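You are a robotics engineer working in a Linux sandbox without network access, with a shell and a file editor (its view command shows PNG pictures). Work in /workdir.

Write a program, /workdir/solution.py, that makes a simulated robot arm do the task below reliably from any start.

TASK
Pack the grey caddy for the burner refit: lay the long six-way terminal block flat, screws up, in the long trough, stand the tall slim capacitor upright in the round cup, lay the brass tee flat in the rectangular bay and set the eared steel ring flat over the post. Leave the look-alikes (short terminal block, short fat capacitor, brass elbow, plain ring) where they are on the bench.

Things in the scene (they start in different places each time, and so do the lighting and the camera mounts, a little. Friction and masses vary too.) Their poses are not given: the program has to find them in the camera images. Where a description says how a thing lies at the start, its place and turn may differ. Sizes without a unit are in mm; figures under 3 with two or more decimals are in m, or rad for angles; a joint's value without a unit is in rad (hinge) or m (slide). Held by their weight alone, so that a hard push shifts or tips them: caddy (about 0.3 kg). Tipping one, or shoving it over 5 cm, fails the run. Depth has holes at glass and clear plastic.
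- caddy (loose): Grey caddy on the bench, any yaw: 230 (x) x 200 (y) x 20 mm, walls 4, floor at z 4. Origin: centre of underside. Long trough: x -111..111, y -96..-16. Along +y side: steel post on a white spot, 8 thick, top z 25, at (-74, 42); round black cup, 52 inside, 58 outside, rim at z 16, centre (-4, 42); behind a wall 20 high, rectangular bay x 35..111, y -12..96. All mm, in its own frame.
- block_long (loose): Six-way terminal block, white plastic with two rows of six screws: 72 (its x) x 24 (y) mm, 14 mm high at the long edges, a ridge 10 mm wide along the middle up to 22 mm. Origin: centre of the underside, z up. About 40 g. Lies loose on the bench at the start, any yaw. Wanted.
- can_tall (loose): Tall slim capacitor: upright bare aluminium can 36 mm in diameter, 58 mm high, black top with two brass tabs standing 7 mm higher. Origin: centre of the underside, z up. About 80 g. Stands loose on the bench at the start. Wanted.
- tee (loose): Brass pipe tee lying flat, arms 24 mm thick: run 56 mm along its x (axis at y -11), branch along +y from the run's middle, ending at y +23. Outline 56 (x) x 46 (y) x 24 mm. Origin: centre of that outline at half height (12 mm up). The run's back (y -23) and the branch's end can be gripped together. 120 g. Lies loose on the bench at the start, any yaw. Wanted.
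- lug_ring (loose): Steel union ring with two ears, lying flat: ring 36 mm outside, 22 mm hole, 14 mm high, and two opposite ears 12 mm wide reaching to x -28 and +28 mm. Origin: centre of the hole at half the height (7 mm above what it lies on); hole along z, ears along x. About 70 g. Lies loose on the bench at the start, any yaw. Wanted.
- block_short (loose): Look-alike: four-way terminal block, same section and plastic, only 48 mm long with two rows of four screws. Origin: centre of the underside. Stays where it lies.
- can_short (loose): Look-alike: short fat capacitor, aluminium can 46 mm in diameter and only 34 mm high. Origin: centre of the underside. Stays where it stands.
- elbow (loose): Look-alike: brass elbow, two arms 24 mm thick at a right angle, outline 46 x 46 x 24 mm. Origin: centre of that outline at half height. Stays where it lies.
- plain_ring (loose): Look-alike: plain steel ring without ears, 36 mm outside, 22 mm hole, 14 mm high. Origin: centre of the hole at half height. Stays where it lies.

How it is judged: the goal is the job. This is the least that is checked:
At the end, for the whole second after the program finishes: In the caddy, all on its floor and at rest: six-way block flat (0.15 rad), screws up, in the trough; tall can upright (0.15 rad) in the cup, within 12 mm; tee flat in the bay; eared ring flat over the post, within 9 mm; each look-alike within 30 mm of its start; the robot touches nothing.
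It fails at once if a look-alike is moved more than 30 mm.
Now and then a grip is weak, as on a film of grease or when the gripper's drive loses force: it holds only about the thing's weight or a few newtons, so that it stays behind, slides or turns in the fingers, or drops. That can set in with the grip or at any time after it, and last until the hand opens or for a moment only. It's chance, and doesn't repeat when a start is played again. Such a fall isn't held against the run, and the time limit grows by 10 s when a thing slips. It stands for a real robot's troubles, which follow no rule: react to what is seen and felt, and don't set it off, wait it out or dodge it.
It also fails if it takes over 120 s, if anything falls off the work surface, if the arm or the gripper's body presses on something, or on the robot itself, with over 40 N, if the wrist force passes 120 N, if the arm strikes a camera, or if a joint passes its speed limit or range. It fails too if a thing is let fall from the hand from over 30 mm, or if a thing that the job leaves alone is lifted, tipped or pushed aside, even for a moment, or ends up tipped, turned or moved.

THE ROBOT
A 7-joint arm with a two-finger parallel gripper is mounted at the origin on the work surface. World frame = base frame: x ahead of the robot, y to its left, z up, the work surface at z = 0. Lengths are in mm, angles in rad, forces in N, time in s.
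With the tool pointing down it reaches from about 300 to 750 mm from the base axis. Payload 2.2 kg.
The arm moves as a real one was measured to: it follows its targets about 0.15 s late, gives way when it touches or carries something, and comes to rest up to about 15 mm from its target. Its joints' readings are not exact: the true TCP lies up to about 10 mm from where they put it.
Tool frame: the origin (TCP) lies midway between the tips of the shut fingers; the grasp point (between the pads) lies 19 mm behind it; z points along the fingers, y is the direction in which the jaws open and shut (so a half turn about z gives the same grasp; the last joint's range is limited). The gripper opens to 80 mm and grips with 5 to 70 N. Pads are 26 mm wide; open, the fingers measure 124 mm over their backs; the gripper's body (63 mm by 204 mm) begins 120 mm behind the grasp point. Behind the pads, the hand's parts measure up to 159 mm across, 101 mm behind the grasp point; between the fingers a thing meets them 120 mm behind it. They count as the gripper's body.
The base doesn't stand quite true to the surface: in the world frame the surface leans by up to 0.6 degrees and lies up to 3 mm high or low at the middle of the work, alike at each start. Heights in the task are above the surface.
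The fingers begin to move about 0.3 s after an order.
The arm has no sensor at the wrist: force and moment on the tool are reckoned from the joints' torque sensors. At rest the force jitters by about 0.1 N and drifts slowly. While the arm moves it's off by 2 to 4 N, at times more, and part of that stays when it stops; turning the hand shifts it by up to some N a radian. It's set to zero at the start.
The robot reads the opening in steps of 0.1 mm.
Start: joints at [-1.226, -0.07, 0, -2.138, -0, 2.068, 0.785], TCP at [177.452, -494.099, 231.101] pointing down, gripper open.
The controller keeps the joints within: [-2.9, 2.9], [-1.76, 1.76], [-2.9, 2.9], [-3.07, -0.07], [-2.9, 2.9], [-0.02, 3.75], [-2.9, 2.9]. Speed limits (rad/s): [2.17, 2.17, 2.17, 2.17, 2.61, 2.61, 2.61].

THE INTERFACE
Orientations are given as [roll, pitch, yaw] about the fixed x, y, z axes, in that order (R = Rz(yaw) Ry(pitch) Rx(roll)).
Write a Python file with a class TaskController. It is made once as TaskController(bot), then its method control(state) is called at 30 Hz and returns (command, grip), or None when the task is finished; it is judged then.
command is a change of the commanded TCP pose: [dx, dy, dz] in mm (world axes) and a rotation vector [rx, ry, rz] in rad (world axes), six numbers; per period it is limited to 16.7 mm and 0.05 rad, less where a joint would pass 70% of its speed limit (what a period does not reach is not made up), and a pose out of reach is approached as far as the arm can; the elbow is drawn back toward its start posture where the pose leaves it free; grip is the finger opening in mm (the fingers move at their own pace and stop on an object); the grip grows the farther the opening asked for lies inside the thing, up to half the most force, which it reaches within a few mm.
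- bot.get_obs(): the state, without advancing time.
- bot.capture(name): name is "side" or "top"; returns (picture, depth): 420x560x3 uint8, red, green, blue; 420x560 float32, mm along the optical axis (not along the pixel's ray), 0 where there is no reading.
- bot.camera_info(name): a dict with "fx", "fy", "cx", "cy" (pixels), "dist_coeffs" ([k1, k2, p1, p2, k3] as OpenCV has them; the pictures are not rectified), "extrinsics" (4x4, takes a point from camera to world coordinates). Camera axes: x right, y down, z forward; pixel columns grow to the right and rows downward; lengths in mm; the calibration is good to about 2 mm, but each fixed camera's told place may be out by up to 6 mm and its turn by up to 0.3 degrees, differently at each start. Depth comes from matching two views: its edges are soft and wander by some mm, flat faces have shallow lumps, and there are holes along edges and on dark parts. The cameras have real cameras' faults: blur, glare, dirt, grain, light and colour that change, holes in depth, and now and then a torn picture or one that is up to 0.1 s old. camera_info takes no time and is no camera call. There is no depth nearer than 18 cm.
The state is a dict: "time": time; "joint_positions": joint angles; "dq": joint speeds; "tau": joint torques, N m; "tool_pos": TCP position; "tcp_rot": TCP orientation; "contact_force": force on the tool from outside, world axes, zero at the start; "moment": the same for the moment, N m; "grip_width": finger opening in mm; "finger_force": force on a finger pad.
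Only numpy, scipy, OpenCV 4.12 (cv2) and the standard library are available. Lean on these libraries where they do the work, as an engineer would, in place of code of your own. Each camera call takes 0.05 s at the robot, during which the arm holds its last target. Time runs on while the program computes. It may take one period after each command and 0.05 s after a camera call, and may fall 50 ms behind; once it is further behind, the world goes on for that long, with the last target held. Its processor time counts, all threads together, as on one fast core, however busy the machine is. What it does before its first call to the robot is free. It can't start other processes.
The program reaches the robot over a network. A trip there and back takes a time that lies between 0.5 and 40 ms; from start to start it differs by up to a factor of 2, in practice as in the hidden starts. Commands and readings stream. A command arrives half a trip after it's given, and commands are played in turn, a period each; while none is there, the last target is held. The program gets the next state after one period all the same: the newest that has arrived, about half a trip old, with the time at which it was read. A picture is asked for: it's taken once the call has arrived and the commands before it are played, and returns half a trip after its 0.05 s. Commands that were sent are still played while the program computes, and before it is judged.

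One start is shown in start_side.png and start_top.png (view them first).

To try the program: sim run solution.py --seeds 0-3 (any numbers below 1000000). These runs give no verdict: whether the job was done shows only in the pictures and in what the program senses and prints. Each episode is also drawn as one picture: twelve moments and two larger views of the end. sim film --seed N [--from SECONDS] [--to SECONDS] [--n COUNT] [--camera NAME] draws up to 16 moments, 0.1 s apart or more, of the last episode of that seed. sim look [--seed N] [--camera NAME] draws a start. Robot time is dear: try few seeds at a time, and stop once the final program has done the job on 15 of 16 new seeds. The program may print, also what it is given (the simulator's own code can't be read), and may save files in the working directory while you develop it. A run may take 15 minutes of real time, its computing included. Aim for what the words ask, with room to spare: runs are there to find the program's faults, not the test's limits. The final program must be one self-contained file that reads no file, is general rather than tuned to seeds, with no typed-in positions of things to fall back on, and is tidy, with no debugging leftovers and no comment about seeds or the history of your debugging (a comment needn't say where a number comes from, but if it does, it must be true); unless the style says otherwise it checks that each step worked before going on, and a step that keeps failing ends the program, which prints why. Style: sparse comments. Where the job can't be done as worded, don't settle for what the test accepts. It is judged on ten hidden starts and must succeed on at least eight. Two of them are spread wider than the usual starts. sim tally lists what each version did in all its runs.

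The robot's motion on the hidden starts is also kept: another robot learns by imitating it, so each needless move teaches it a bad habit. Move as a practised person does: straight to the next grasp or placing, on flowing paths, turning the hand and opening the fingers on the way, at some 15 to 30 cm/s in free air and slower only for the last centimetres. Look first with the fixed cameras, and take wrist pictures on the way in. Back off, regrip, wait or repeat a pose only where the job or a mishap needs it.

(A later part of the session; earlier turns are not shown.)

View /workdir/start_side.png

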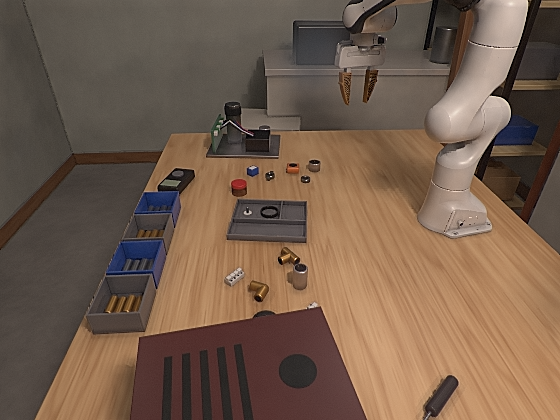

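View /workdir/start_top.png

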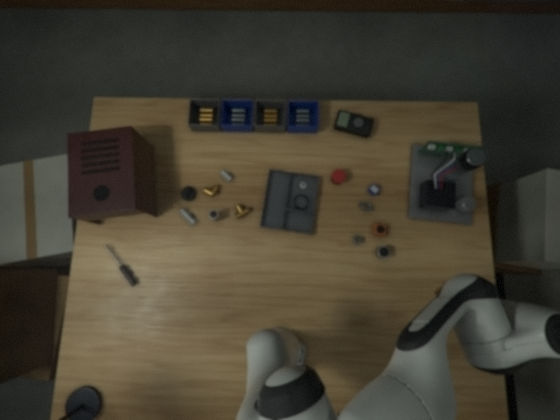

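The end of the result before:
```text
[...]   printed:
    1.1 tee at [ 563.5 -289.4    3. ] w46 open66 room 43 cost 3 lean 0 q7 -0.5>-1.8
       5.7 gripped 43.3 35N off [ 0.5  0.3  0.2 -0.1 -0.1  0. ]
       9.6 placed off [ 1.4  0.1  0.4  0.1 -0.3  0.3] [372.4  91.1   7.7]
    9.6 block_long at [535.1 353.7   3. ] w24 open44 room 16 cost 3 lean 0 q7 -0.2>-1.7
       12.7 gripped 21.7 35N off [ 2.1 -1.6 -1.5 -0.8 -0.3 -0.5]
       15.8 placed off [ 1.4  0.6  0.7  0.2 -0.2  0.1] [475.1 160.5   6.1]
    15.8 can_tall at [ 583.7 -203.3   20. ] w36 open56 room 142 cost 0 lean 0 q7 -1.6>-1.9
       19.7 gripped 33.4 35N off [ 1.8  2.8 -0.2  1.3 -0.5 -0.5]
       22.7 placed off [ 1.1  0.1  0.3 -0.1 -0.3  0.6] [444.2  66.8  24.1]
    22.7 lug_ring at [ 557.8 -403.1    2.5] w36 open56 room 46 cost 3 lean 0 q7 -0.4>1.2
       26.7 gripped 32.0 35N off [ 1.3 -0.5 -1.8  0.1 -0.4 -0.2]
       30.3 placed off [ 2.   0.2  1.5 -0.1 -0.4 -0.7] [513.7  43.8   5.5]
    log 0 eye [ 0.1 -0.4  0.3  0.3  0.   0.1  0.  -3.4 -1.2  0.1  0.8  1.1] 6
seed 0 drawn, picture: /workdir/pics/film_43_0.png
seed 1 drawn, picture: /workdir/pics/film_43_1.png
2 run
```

View /workdir/pics/film_43_0.png

View /workdir/pics/film_43_1.png

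```bash
cd /workdir; ls -la data/r*; cat > tk.py <<'E'
import pickle,numpy as np,sys
np.set_printoptions(suppress=True,precision=1,linewidth=170,floatmode='fixed')
L=pickle.load(open(f'data/r{sys.argv[1]}.pkl','rb'))
for st,ref,h,e,tr,g,hold in L['ticks'][::int(sys.argv[4])]:
    if float(sys.argv[2])<=st['time']<=float(sys.argv[3]):print(f"{st['time']:.2f}",ref,h,e[3:]*100,tr[:3],st['contact_force'],g,f"{st['grip_width']:.1f} {st['finger_force']:.1f}")
E
python3 tk.py 0 22 31 2
```

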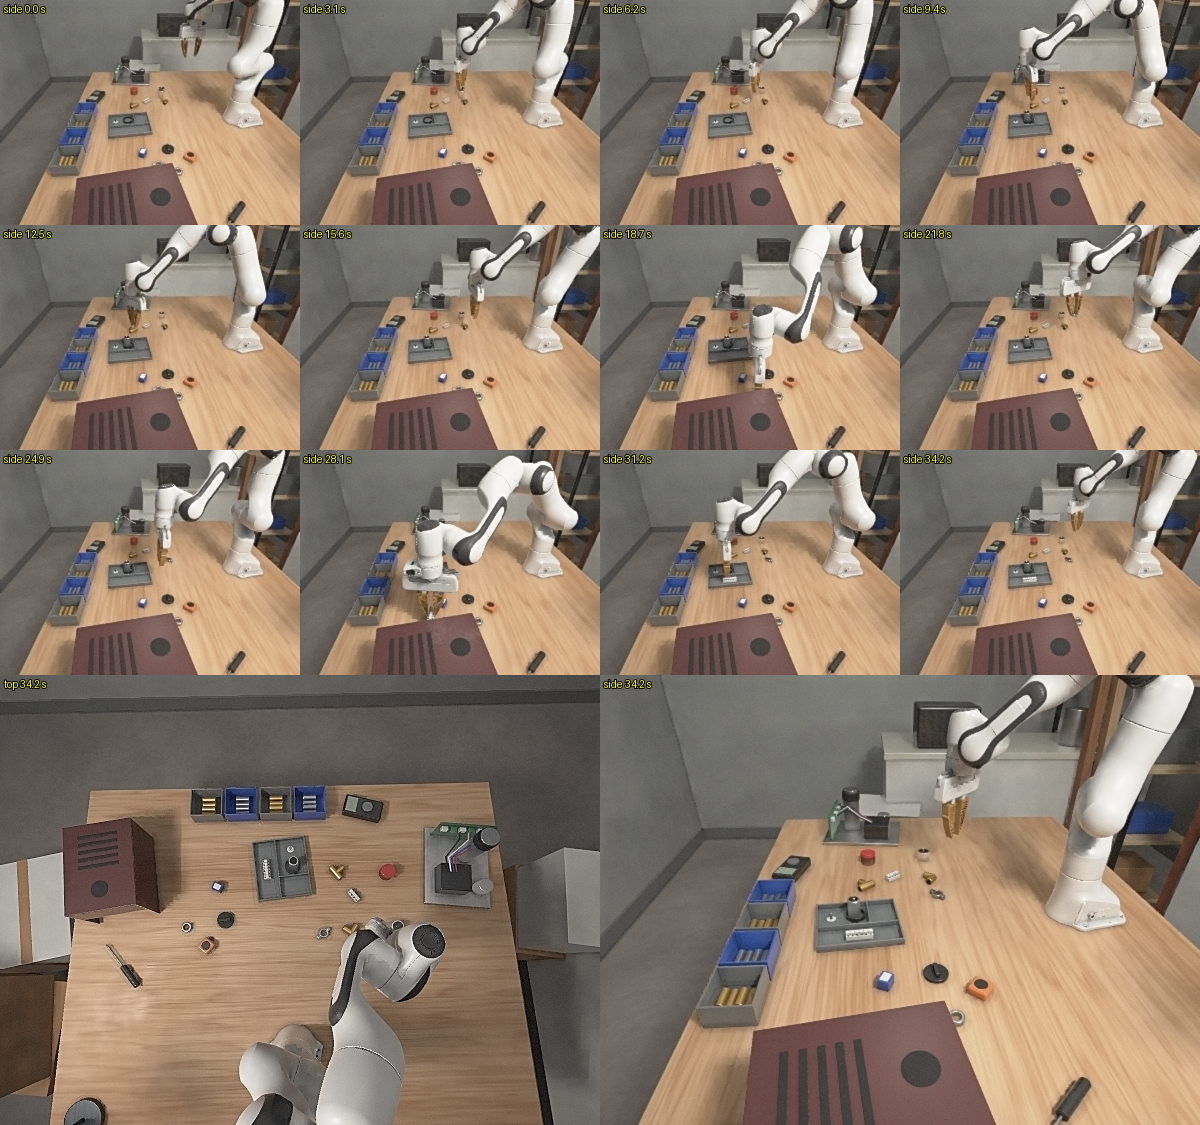

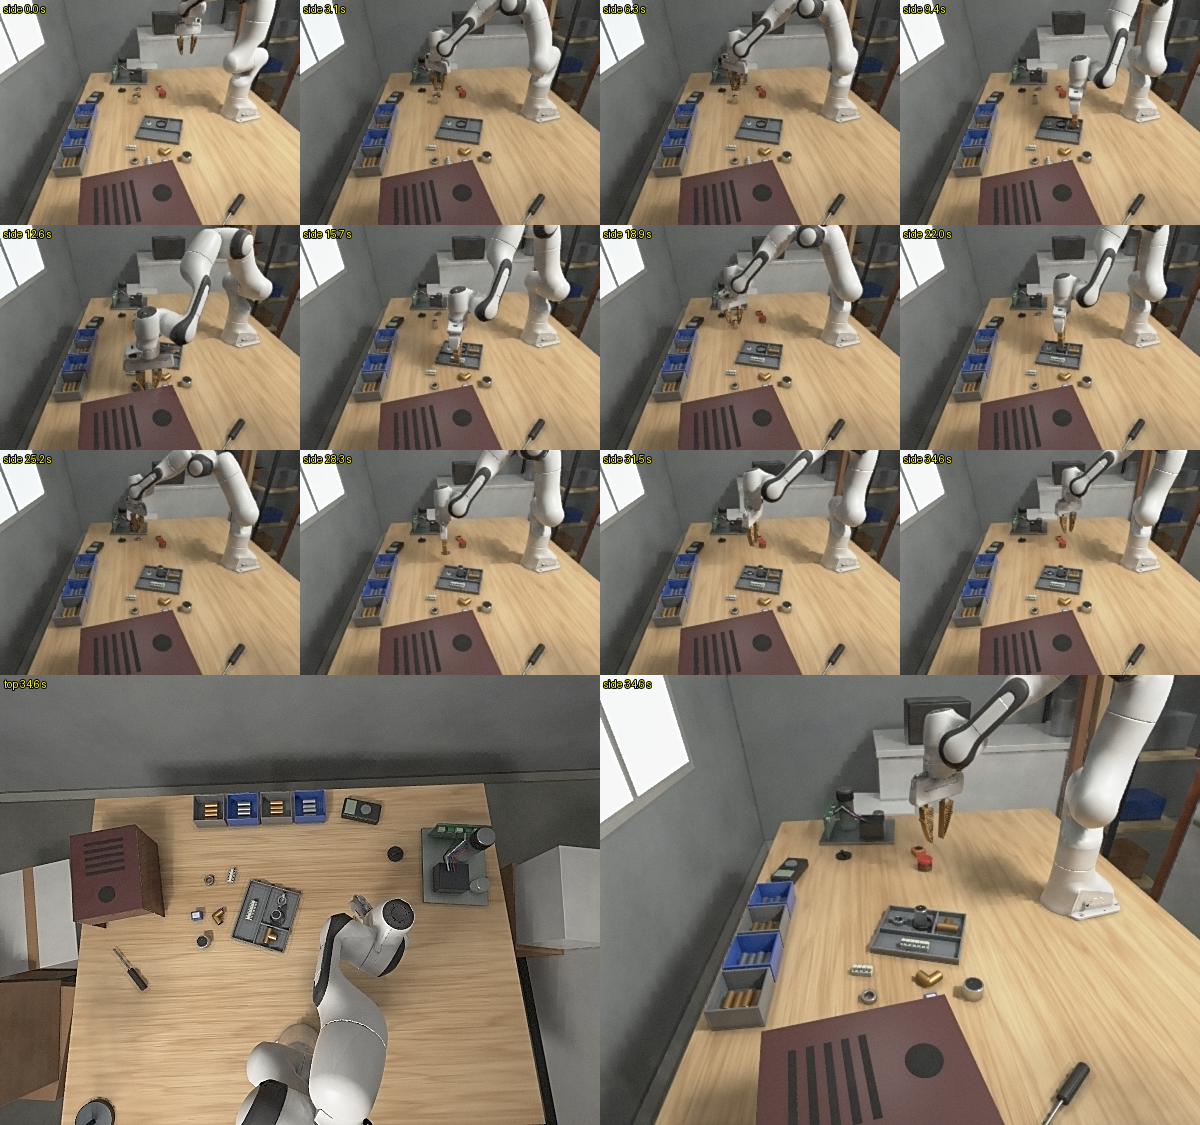

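```text
-rw-r--r-- 1 agent agent 51796923 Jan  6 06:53 data/r0.pkl
-rw-r--r-- 1 agent agent 67108864 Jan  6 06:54 data/r1.pkl
22.02 [443.1  66.7  25.5] [442.1  66.5  35.3] [ 0.1 -0.1 -0.1] [ 8.1 -1.0  0.3] [-5.2  3.2 -0.4] 24 33.4 35.0
22.08 [443.1  66.7  23.7] [442.1  66.1  31.9] [ 0.0 -0.1 -0.1] [ 8.3 -0.9  0.0] [-4.3  3.3 -0.2] 24 33.4 35.0
22.15 [443.1  66.7  23.1] [442.2  65.8  28.3] [ 0.0 -0.1 -0.1] [ 8.5 -0.7 -0.1] [-4.6  3.3 -0.1] 24 33.4 35.0
22.22 [443.1  66.7  23.1] [442.4  65.8  25.1] [-0.0 -0.1 -0.2] [ 8.7 -0.5 -0.2] [-4.7  3.0 -0.4] 24 33.4 35.0
22.28 [443.1  66.7  23.8] [443.5  65.8  23.9] [-0.0  0.1 -0.3] [ 8.7 -0.5 -0.2] [-4.6  2.5  2.2] 48 33.4 35.0
22.40 [443.1  66.7  23.8] [443.9  66.4  24.0] [-0.0  0.2 -0.4] [ 8.7 -0.5 -0.2] [-4.7  3.1  0.2] 48 33.4 35.0
22.47 [443.1  66.7  23.8] [443.8  66.9  24.0] [ 0.0  0.2 -0.6] [ 8.7 -0.5 -0.2] [-4.9  3.0  0.1] 48 33.4 35.0
22.53 [443.1  66.7  23.8] [443.8  67.1  24.0] [ 0.0  0.2 -0.6] [ 8.7 -0.5 -0.2] [-4.8  3.0  0.3] 48 33.4 35.0
22.60 [443.1  66.7  23.8] [443.8  67.0  24.0] [ 0.0  0.2 -0.6] [ 8.7 -0.5 -0.2] [-5.1  3.3  1.3] 48 33.9 14.8
22.67 [443.1  66.7  23.8] [444.1  66.9  24.1] [ 0.0  0.2 -0.6] [ 8.7 -0.5 -0.2] [-5.0  3.1  1.0] 48 38.2 0.0
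22.73 [443.1  66.7  24.7] [444.2  66.8  24.1] [ 0.1  0.3 -0.6] [ 8.6 -0.5 -0.2] [-4.8  3.1  0.7] 48 44.2 0.0
22.80 [443.1  66.7  29.1] [444.2  66.7  24.1] [ 0.1  0.3 -0.6] [ 8.3 -0.5 -0.3] [-4.8  3.3  0.9] 48 47.1 0.0
22.87 [443.1  66.7  37.1] [444.2  66.5  24.1] [ 0.1  0.3 -0.5] [ 8.1 -0.4 -0.3] [-4.7  3.4  1.0] 48 47.8 0.0
22.93 [443.1  66.7  48.7] [444.8  66.4  24.4] [ 0.1  0.4 -0.5] [ 7.8 -0.4 -0.3] [-4.9  3.7  0.6] 48 48.0 0.0
23.00 [443.2  66.5  62.8] [447.4  66.5  26.3] [ 0.1  0.9 -0.5] [ 7.0 -0.3 -0.2] [-6.7  3.6 -0.3] 48 48.0 0.0
23.07 [443.8  63.8  74.5] [451.8  66.9  31.5] [ 0.0  1.9 -0.5] [ 5.5 -0.3 -0.0] [-5.7  4.8 -0.6] 48 48.0 0.0
23.13 [445.3  57.9  83.7] [455.1  66.8  40.7] [ 0.2  2.4 -2.8] [ 3.8 -0.4  0.1] [-4.7  3.4 -2.0] 48 48.0 0.0
23.20 [447.5  48.7  91.3] [456.2  65.4  53.5] [ 0.6  2.3 -5.9] [ 2.2 -0.1  0.3] [-3.1  5.2 -1.0] 56 48.0 0.0
23.27 [450.7  35.6  97.4] [455.7  61.8  67.8] [ 0.9  1.9 -9.6] [0.9 0.5 0.8] [-3.9  4.6 -0.4] 56 48.0 0.0
23.33 [455.0  18.2 101.8] [454.6  55.5  81.3] [  1.0   1.5 -14.2] [0.0 0.7 1.3] [-5.3  4.5  0.4] 56 48.0 0.0
23.40 [459.5  -0.4 104.1] [453.9  46.3  92.6] [  0.8   1.4 -19.1] [-0.6  0.6  1.4] [-4.9  5.5 -0.2] 56 48.0 0.0
23.47 [464.1 -19.2 104.8] [454.3  32.4 101.1] [  0.6   1.4 -23.7] [-0.9  0.5  1.3] [-5.1  7.0  1.4] 56 48.0 0.0
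23.53 [468.7 -38.0 104.8] [456.2  13.2 106.3] [  0.4   1.6 -27.3] [-0.9  0.5  1.0] [-4.5  6.1  0.6] 56 51.4 0.0
23.60 [473.2 -56.7 104.8] [459.2  -8.6 108.5] [  0.4   1.8 -29.9] [-0.8  0.5  0.7] [-5.0  4.2  0.4] 56 54.8 0.0
23.67 [477.6 -74.6 104.8] [462.6 -29.7 109.0] [  0.4   1.9 -31.6] [-0.5  0.6  0.4] [-4.9  4.0  0.1] 56 55.7 0.0
23.73 [481.8 -91.9 104.8] [466.9 -48.9 108.4] [  0.5   2.0 -32.6] [-0.2  0.7  0.1] [-5.8  4.6 -0.4] 56 55.9 0.0
23.80 [ 485.9 -108.6  104.8] [471.9 -66.2 107.4] [  0.6   1.8 -33.2] [ 0.1  0.7 -0.1] [-4.4  4.4 -0.4] 56 55.9 0.0
23.87 [ 489.9 -124.9  104.8] [477.4 -82.7 106.4] [  0.7   1.6 -33.5] [ 0.3  0.8 -0.3] [-5.1  5.8 -0.6] 56 55.9 0.0
23.93 [ 493.8 -141.0  104.8] [482.6 -99.1 105.5] [  0.9   1.4 -33.7] [ 0.4  0.8 -0.3] [-3.2  6.5 -0.2] 56 55.9 0.0
24.00 [ 497.7 -156.9  104.8] [ 487.1 -115.6  105.0] [  1.0   1.1 -33.8] [ 0.4  0.9 -0.4] [-3.6  6.2 -0.2] 56 55.9 0.0
24.07 [ 501.6 -172.7  104.8] [ 490.9 -132.2  104.9] [  1.0   1.0 -33.8] [ 0.5  0.9 -0.4] [-4.4  5.4 -0.3] 56 55.9 0.0
24.13 [ 505.4 -188.5  104.8] [ 494.2 -148.7  105.2] [  0.9   0.9 -33.8] [ 0.6  0.9 -0.4] [-4.5  6.9  0.1] 56 55.9 0.0
24.20 [ 509.3 -204.4  104.8] [ 497.5 -164.8  105.8] [  0.9   0.9 -33.8] [ 0.7  1.0 -0.5] [-3.0  6.6 -0.8] 56 55.9 0.0
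24.27 [ 513.2 -220.4  104.8] [ 501.0 -180.4  106.5] [  0.9   1.0 -33.8] [ 0.9  1.0 -0.6] [-3.7  6.8  0.8] 56 55.9 0.0
24.33 [ 517.2 -236.7  104.8] [ 504.8 -195.7  106.9] [  1.0   1.0 -33.8] [ 1.1  1.1 -0.8] [-2.7  6.9  0.4] 56 55.9 0.0
24.40 [ 521.3 -253.4  104.8] [ 508.7 -211.0  107.0] [  1.0   1.0 -33.8] [ 1.2  1.2 -0.9] [-2.8  7.8 -0.8] 56 55.9 0.0
24.47 [ 525.4 -270.5  104.8] [ 512.7 -226.6  106.8] [  1.0   0.9 -33.7] [ 1.4  1.2 -1.1] [-2.3  6.4 -0.8] 56 55.9 0.0
24.53 [ 529.8 -288.4  104.8] [ 516.7 -242.7  106.3] [  1.0   0.8 -33.7] [ 1.5  1.3 -1.2] [-1.7  7.5  0.6] 56 55.9 0.0
24.60 [ 534.3 -307.0  104.8] [ 520.6 -259.5  106.0] [  1.1   0.8 -33.6] [ 1.7  1.3 -1.3] [-1.1  7.0 -0.2] 56 55.9 0.0
24.67 [ 538.9 -325.8  104.6] [ 524.6 -276.8  105.9] [  1.1   0.7 -33.0] [ 1.8  1.4 -1.4] [-1.4  8.0  0.2] 56 55.9 0.0
24.73 [ 543.5 -344.5  103.3] [ 528.7 -294.8  106.2] [  1.1   0.7 -31.7] [ 2.0  1.4 -1.5] [-1.5  6.4 -0.2] 56 55.9 0.0
24.80 [ 547.9 -362.7  100.1] [ 533.0 -313.2  106.6] [  1.2   0.7 -29.8] [ 2.2  1.5 -1.7] [-1.0  7.0  0.4] 56 55.9 0.0
24.87 [ 551.7 -378.0   95.0] [ 537.3 -331.8  106.5] [  1.2   0.7 -26.8] [ 2.5  1.5 -1.8] [0.1 5.9 1.1] 56 55.9 0.0
24.93 [ 554.6 -389.8   87.9] [ 541.6 -350.0  105.3] [  1.1   0.7 -23.0] [ 2.7  1.6 -2.0] [0.9 6.8 0.1] 56 55.9 0.0
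25.00 [ 556.5 -397.6   79.3] [ 545.7 -366.9  101.8] [  1.0   0.6 -19.1] [ 2.9  1.7 -2.2] [0.7 6.2 1.6] 56 55.9 0.0
25.07 [ 557.5 -401.9   69.2] [ 549.2 -381.3   95.3] [  0.8   0.3 -15.4] [ 3.2  1.8 -2.4] [0.4 5.4 1.3] 56 55.9 0.0
25.13 [ 557.8 -403.1   56.5] [ 551.9 -392.6   85.9] [  0.6  -0.1 -10.7] [ 3.5  1.9 -2.4] [0.8 5.1 1.7] 56 55.9 0.0
25.20 [ 557.8 -403.1   44.6] [ 553.7 -399.9   74.4] [ 0.5 -0.7 -7.1] [ 3.9  2.0 -2.3] [0.3 4.9 2.4] 56 55.9 0.0
25.27 [ 557.8 -403.1   35.3] [ 554.3 -402.2   61.7] [-0.1 -1.6 -5.0] [ 4.5  1.9 -2.2] [0.9 4.9 0.8] 56 55.9 0.0
25.33 [ 557.8 -403.1   29.0] [ 553.8 -400.6   48.7] [-0.9 -2.7 -3.9] [ 5.4  1.4 -2.1] [ 0.8  5.5 -0.5] 56 55.9 0.0
25.40 [ 557.8 -403.1   25.9] [ 553.8 -398.7   36.9] [-1.5 -3.2 -2.7] [ 6.2  0.6 -2.0] [ 0.2  5.2 -0.0] 56 55.9 0.0
25.47 [ 557.8 -403.1   23.8] [ 554.9 -399.0   27.8] [-1.3 -3.0 -1.6] [ 6.9 -0.3 -1.8] [ 0.8  6.6 -0.6] 56 55.9 0.0
25.53 [ 557.8 -403.1   20.5] [ 556.8 -401.0   22.0] [-0.8 -2.4 -0.8] [ 7.2 -0.9 -1.2] [ 1.1  5.9 -1.2] 56 55.9 0.0
25.60 [ 557.8 -403.1   16.2] [ 558.4 -403.3   19.5] [-0.4 -1.6 -0.4] [ 7.2 -1.0 -0.4] [ 1.1  6.1 -0.3] 56 55.9 0.0
25.67 [ 557.8 -403.1   12.6] [ 559.5 -404.8   19.1] [-0.4 -0.9 -0.1] [ 6.9 -0.7  0.4] [1.2 6.0 0.3] 56 55.9 0.0
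25.73 [ 557.8 -403.1   10.2] [ 560.0 -405.2   18.7] [-0.6 -0.5  0.1] [ 6.4 -0.2  0.5] [1.6 5.8 0.8] 56 55.9 0.0
25.80 [ 557.8 -403.1    7.9] [ 560.1 -404.3   17.3] [-0.9 -0.2  0.2] [5.9 0.1 0.4] [1.3 5.8 1.1] 56 55.9 0.0
25.87 [ 557.8 -403.1    5.6] [ 559.9 -402.6   14.7] [-1.2 -0.0  0.2] [5.5 0.1 0.1] [0.8 6.0 0.6] 56 55.9 0.0
25.93 [ 557.8 -403.1    3.7] [ 559.6 -401.0   11.3] [-1.4  0.1  0.2] [ 5.1 -0.3 -0.1] [1.2 6.2 0.6] 56 55.9 0.0
26.00 [ 557.8 -403.1    2.5] [ 559.5 -400.0    7.8] [-1.3  0.3  0.3] [ 4.7 -0.9 -0.2] [1.7 5.2 0.8] 56 55.9 0.0
26.07 [ 557.8 -403.1    2.5] [ 559.5 -400.0    4.7] [-1.2  0.4  0.3] [ 4.3 -1.6 -0.2] [ 1.3  4.6 -0.0] 56 55.9 0.0
26.13 [ 557.8 -403.1    2.5] [ 559.0 -402.0    1.6] [-0.6  0.3  0.3] [ 4.3 -1.6 -0.2] [-0.0  5.0 -0.6] 24 55.9 0.0
26.26 [ 557.8 -403.1    2.5] [ 558.4 -403.2    1.5] [-0.4  0.3  0.3] [ 4.3 -1.6 -0.2] [0.6 6.1 0.0] 24 55.9 0.0
26.32 [ 557.8 -403.1    2.5] [ 558.4 -403.7    1.5] [-0.3  0.3  0.3] [ 4.3 -1.6 -0.2] [ 1.0  5.8 -0.1] 24 55.9 0.0
26.39 [ 557.8 -403.1    2.5] [ 558.5 -403.8    1.3] [-0.3  0.4  0.3] [ 4.3 -1.6 -0.2] [ 0.8  5.7 -0.4] 24 55.9 0.0
26.46 [ 557.8 -403.1    2.5] [ 558.7 -403.5    1.2] [-0.2  0.3  0.3] [ 4.3 -1.6 -0.2] [ 0.8  5.4 -0.2] 24 53.3 0.0
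26.52 [ 557.8 -403.1    2.5] [ 558.9 -403.3    1.0] [-0.2  0.3  0.2] [ 4.3 -1.6 -0.2] [ 0.8  5.4 -0.5] 24 47.5 0.0
26.59 [ 557.8 -403.1    2.5] [ 559.1 -403.3    0.9] [-0.2  0.4  0.2] [ 4.3 -1.6 -0.2] [ 0.6  5.5 -0.4] 24 41.1 0.0
26.66 [ 557.8 -403.1    2.5] [ 559.1 -403.6    0.7] [-0.1  0.4  0.2] [ 4.3 -1.6 -0.2] [1.0 5.0 0.2] 24 34.5 0.2
26.73 [ 557.8 -403.1    5.2] [ 559.1 -403.6    0.7] [-0.1  0.4  0.2] [ 4.0 -1.4  0.2] [0.5 5.6 1.8] 24 32.0 35.0
26.79 [ 557.8 -403.1   11.4] [ 559.1 -403.6    0.7] [-0.1  0.4  0.2] [ 3.8 -1.3  0.6] [0.6 4.9 0.9] 24 32.0 35.0
26.86 [ 557.8 -403.0   21.2] [ 559.3 -403.4    0.9] [-0.2  0.4  0.2] [ 3.4 -1.3  1.0] [ 0.7  5.2 -1.2] 24 32.0 35.0
26.93 [ 557.6 -401.0   33.1] [ 560.0 -403.6    2.3] [-0.1  0.6  0.2] [ 3.0 -1.2  1.2] [ 0.5  5.2 -2.7] 24 32.0 35.0
26.99 [ 557.0 -395.6   42.8] [ 561.9 -405.0    7.2] [ 0.4  1.1 -0.6] [ 2.3 -0.9  1.4] [ 0.0  6.1 -4.0] 24 32.0 35.0
27.06 [ 556.1 -386.9   50.7] [ 565.2 -407.1   16.3] [ 1.3  1.9 -1.9] [ 0.9 -0.2  1.4] [ 0.9  4.8 -1.9] 24 32.0 35.0
27.12 [ 554.8 -374.4   57.1] [ 567.9 -406.7   28.3] [ 1.6  2.4 -3.4] [-0.4  0.3  1.3] [ 1.3  3.4 -1.5] 24 32.0 35.0
27.19 [ 553.1 -357.5   61.9] [ 568.7 -401.6   40.3] [ 1.1  2.4 -5.2] [-1.4  0.6  1.1] [ 1.2  3.5 -1.1] 24 32.0 35.0
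27.26 [ 551.1 -338.4   64.6] [ 567.5 -391.9   50.0] [ 0.2  1.9 -7.1] [-2.2  0.7  0.9] [0.9 3.3 0.0] 24 32.0 35.0
27.32 [ 549.2 -319.2   65.6] [ 565.5 -378.0   56.4] [-0.6  1.4 -8.7] [-2.8  0.7  0.8] [0.8 2.9 1.1] 24 32.0 35.0
27.39 [ 547.2 -300.0   65.7] [ 562.5 -359.4   59.5] [ -1.2   0.5 -10.1] [-3.5  0.6  0.9] [ 0.7  4.1 -0.5] 24 32.0 35.0
27.46 [ 545.2 -280.8   65.7] [ 558.0 -336.8   60.5] [ -2.0  -1.0 -11.3] [-4.0  0.5  1.2] [ 1.0  3.1 -1.9] 24 32.0 35.0
27.52 [ 543.2 -261.6   65.7] [ 553.7 -313.6   60.9] [ -2.4  -2.2 -12.4] [-4.5  0.5  1.6] [ 0.3  5.3 -0.6] 24 32.0 35.0
27.59 [ 541.2 -242.3   65.7] [ 550.6 -292.0   61.4] [ -2.1  -2.5 -13.2] [-4.8  0.4  1.9] [ 1.4  4.5 -0.3] 24 32.0 35.0
27.66 [ 539.2 -223.1   65.7] [ 547.7 -271.9   62.1] [ -1.6  -2.4 -13.9] [-5.1  0.4  2.2] [ 1.1  4.3 -0.5] 24 32.0 35.0
27.73 [ 537.3 -203.9   65.7] [ 544.4 -252.3   62.7] [ -1.2  -2.1 -14.3] [-5.2  0.3  2.4] [1.3 4.8 0.1] 24 32.0 35.0
27.79 [ 535.3 -184.6   65.7] [ 540.8 -233.0   63.1] [ -1.0  -1.8 -14.7] [-5.3  0.3  2.6] [1.2 5.3 0.3] 24 32.0 35.0
27.86 [ 533.3 -165.4   65.7] [ 537.5 -213.6   63.4] [ -0.9  -1.7 -14.9] [-5.3  0.3  2.8] [ 1.9  5.1 -0.7] 24 32.0 35.0
27.93 [ 531.3 -146.2   65.7] [ 534.8 -194.1   63.7] [ -0.8  -1.6 -15.0] [-5.2  0.3  3.0] [ 0.4  4.3 -0.8] 24 32.0 35.0
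27.99 [ 529.3 -126.9   65.7] [ 532.8 -174.5   64.0] [ -0.7  -1.5 -15.0] [-5.1  0.3  3.1] [ 1.8  4.4 -0.8] 24 32.0 35.0
28.06 [ 527.3 -107.7   65.7] [ 531.1 -154.7   64.0] [ -0.5  -1.5 -14.9] [-5.0  0.3  3.2] [ 1.9  3.2 -1.1] 24 32.0 35.0
28.12 [525.4 -88.5  65.7] [ 529.2 -135.0   64.0] [ -0.3  -1.4 -14.6] [-4.9  0.3  3.4] [ 2.6  3.7 -0.5] 24 32.0 35.0
28.19 [523.4 -69.2  65.7] [ 527.0 -115.5   63.9] [ -0.2  -1.4 -14.2] [-4.8  0.3  3.5] [ 2.6  4.2 -1.1] 24 32.0 35.0
28.26 [521.4 -50.0  65.7] [524.5 -96.1  63.9] [ -0.1  -1.4 -13.7] [-4.7  0.3  3.6] [ 1.8  3.3 -0.2] 24 32.0 35.0
28.32 [519.4 -30.8  65.4] [522.1 -76.9  64.2] [  0.0  -1.3 -13.0] [-4.5  0.3  3.7] [ 2.3  2.5 -1.4] 24 32.0 35.0
28.39 [517.4 -11.6  64.5] [519.8 -57.7  64.6] [  0.1  -1.2 -12.2] [-4.4  0.3  3.8] [ 2.9  1.6 -1.0] 24 32.0 35.0
28.46 [515.7   5.7  62.6] [517.4 -38.4  65.0] [  0.2  -1.1 -11.0] [-4.2  0.3  3.9] [1.8 2.7 0.2] 24 32.0 35.0
28.52 [514.2  20.2  59.7] [515.2 -19.1  65.1] [ 0.3 -1.0 -9.5] [-3.9  0.3  3.9] [ 1.1  3.7 -1.2] 24 32.0 35.0
28.59 [513.0  31.6  55.5] [512.8  -0.3  64.5] [ 0.4 -0.9 -7.8] [-3.7  0.3  3.8] [ 2.7  3.9 -0.5] 24 32.0 35.0
28.66 [512.2  39.4  50.1] [510.4  16.7  62.8] [ 0.4 -0.8 -6.1] [-3.3  0.2  3.7] [ 1.7  3.6 -0.8] 24 32.0 35.0
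28.73 [511.8  43.2  43.6] [508.0  30.4  60.3] [ 0.5 -0.7 -4.3] [-2.9  0.2  3.4] [ 2.0  5.0 -1.1] 24 32.0 35.0
28.79 [511.7  43.6  38.9] [505.5  40.2  57.3] [ 0.6 -0.5 -2.6] [-2.3 -0.1  2.9] [2.4 3.6 0.5] 24 32.0 35.0
28.86 [511.7  43.6  36.2] [504.0  45.3  52.9] [ 0.6 -0.3 -1.2] [-1.2 -0.7  2.3] [0.6 5.3 0.2] 24 32.0 35.0
28.93 [511.7  43.6  34.3] [503.6  46.5  47.1] [ 0.5 -0.2 -0.4] [ 0.4 -1.5  1.9] [ 1.4  4.8 -1.5] 24 32.0 35.0
28.99 [511.7  43.6  33.0] [504.4  45.0  41.0] [ 0.5 -0.1  0.1] [ 2.0 -1.9  1.6] [ 2.4  4.4 -0.0] 24 32.0 35.0
29.06 [511.7  43.6  32.0] [505.3  42.7  36.0] [0.5 0.0 0.5] [ 3.4 -1.8  1.5] [ 2.4  3.7 -1.0] 24 32.0 35.0
29.12 [511.7  43.6  31.4] [506.6  41.4  32.9] [0.5 0.1 0.8] [ 4.6 -1.4  1.6] [ 2.5  4.4 -1.7] 24 32.0 35.0
29.19 [511.7  43.6  31.0] [508.4  41.4  31.8] [0.5 0.2 0.9] [ 5.4 -0.9  1.8] [ 2.4  4.4 -1.3] 24 32.0 35.0
29.26 [511.7  43.6  27.9] [510.4  41.6  32.1] [0.4 0.4 0.9] [ 5.8 -0.5  1.9] [ 1.7  4.1 -1.0] 24 32.0 35.0
29.32 [511.7  43.6  22.7] [512.1  41.8  32.8] [0.4 0.6 0.9] [ 5.8 -0.1  1.6] [ 1.0  3.4 -0.7] 24 32.0 35.0
29.39 [511.7  43.6  18.3] [512.3  41.8  32.7] [0.4 0.6 0.9] [5.7 0.3 1.3] [ 0.6  3.4 -0.0] 24 32.0 35.0
29.46 [511.7  43.6  14.6] [511.1  41.8  30.5] [0.4 0.3 0.9] [5.7 0.7 1.1] [1.6 3.2 0.7] 24 32.0 35.0
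29.52 [511.7  43.6  11.7] [509.8  41.9  26.3] [ 0.4 -0.2  0.8] [6.1 1.1 0.8] [1.7 3.6 1.2] 24 32.0 35.0
29.59 [511.7  43.6   9.0] [509.1  42.2  21.0] [ 0.4 -0.4  0.8] [6.6 1.4 0.5] [ 2.3  3.2 -0.1] 24 32.0 35.0
29.66 [511.7  43.6   6.8] [509.1  42.6  15.6] [ 0.3 -0.4  0.8] [7.2 1.6 0.2] [ 2.1  3.0 -0.2] 24 32.0 35.0
29.73 [511.7  43.6   5.0] [509.6  42.9  11.0] [ 0.3 -0.2  0.7] [7.7 1.8 0.2] [ 1.2  2.3 -0.6] 24 32.0 35.0
29.79 [511.7  43.6   4.0] [510.4  43.2   7.5] [ 0.2 -0.1  0.7] [8.0 1.9 0.4] [ 1.0  2.8 -1.0] 24 32.0 35.0
29.86 [511.7  43.6   4.0] [511.3  43.3   5.3] [0.2 0.0 0.7] [8.2 1.9 0.6] [ 1.6  2.5 -0.9] 24 32.0 35.0
29.93 [511.7  43.6   4.0] [513.2  43.5   5.2] [0.1 0.3 0.7] [8.2 1.9 0.6] [2.3 3.0 0.2] 48 32.0 35.0
30.04 [511.7  43.6   4.0] [513.6  43.6   5.4] [0.1 0.3 0.7] [8.2 1.9 0.6] [ 1.1  2.7 -0.4] 48 32.0 35.0
30.11 [511.7  43.6   4.0] [513.6  43.6   5.4] [0.1 0.3 0.7] [8.2 1.9 0.6] [ 0.8  2.7 -0.4] 48 32.0 35.0
30.18 [511.7  43.6   4.0] [513.6  43.6   5.4] [0.1 0.3 0.7] [8.2 1.9 0.6] [ 0.9  2.9 -0.5] 48 32.0 35.0
30.24 [511.7  43.6   4.0] [513.6  43.7   5.4] [0.1 0.3 0.7] [8.2 1.9 0.6] [ 1.0  3.1 -0.7] 48 34.3 1.6
30.31 [511.7  43.6   4.0] [513.7  43.8   5.4] [0.1 0.4 0.7] [8.2 1.9 0.6] [0.7 3.0 0.1] 48 39.7 0.0
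30.38 [511.7  43.6   6.6] [513.7  43.9   5.5] [0.1 0.4 0.7] [7.7 1.9 0.3] [1.0 3.1 0.3] 48 45.5 0.0
30.44 [511.7  43.6  12.9] [513.8  44.0   5.5] [0.1 0.4 0.6] [ 7.3  1.8 -0.1] [1.2 3.3 0.2] 48 47.4 0.0
30.51 [511.7  43.6  22.6] [513.8  43.9   5.5] [0.1 0.4 0.7] [ 6.9  1.7 -0.4] [ 1.0  3.3 -0.0] 48 47.9 0.0
30.57 [511.7  43.6  36.0] [514.6  44.0   6.1] [0.1 0.5 0.6] [ 6.3  1.7 -0.3] [ 0.8  3.2 -1.3] 48 48.0 0.0
30.64 [511.7  43.6  52.9] [517.5  44.2   9.0] [0.1 1.2 0.6] [ 5.3  1.5 -0.2] [-0.0  3.6 -2.3] 48 48.0 0.0
30.71 [511.7  43.6  72.2] [522.1  44.5  16.1] [0.0 2.3 0.6] [ 3.6  1.4 -0.1] [ 1.4  4.0 -2.0] 48 48.0 0.0
30.77 [511.7  43.6  90.6] [524.9  44.4  28.3] [0.1 2.7 0.4] [1.8 1.2 0.0] [ 1.5  3.5 -2.2] 48 48.0 0.0
30.84 [511.7  43.6 106.5] [525.7  44.0  45.7] [0.3 2.5 0.2] [0.1 1.1 0.1] [ 2.7  3.8 -1.5] 48 48.0 0.0
30.91 [511.1  42.5 119.6] [525.2  43.4  67.3] [0.6 2.0 0.1] [-1.6  1.1  0.1] [ 2.8  3.3 -1.5] 48 48.0 0.0
30.98 [509.0  38.5 129.8] [523.5  42.8  89.8] [ 0.8  1.6 -0.5] [-3.3  1.2  0.2] [3.0 3.0 0.9] 48 48.0 0.0
```

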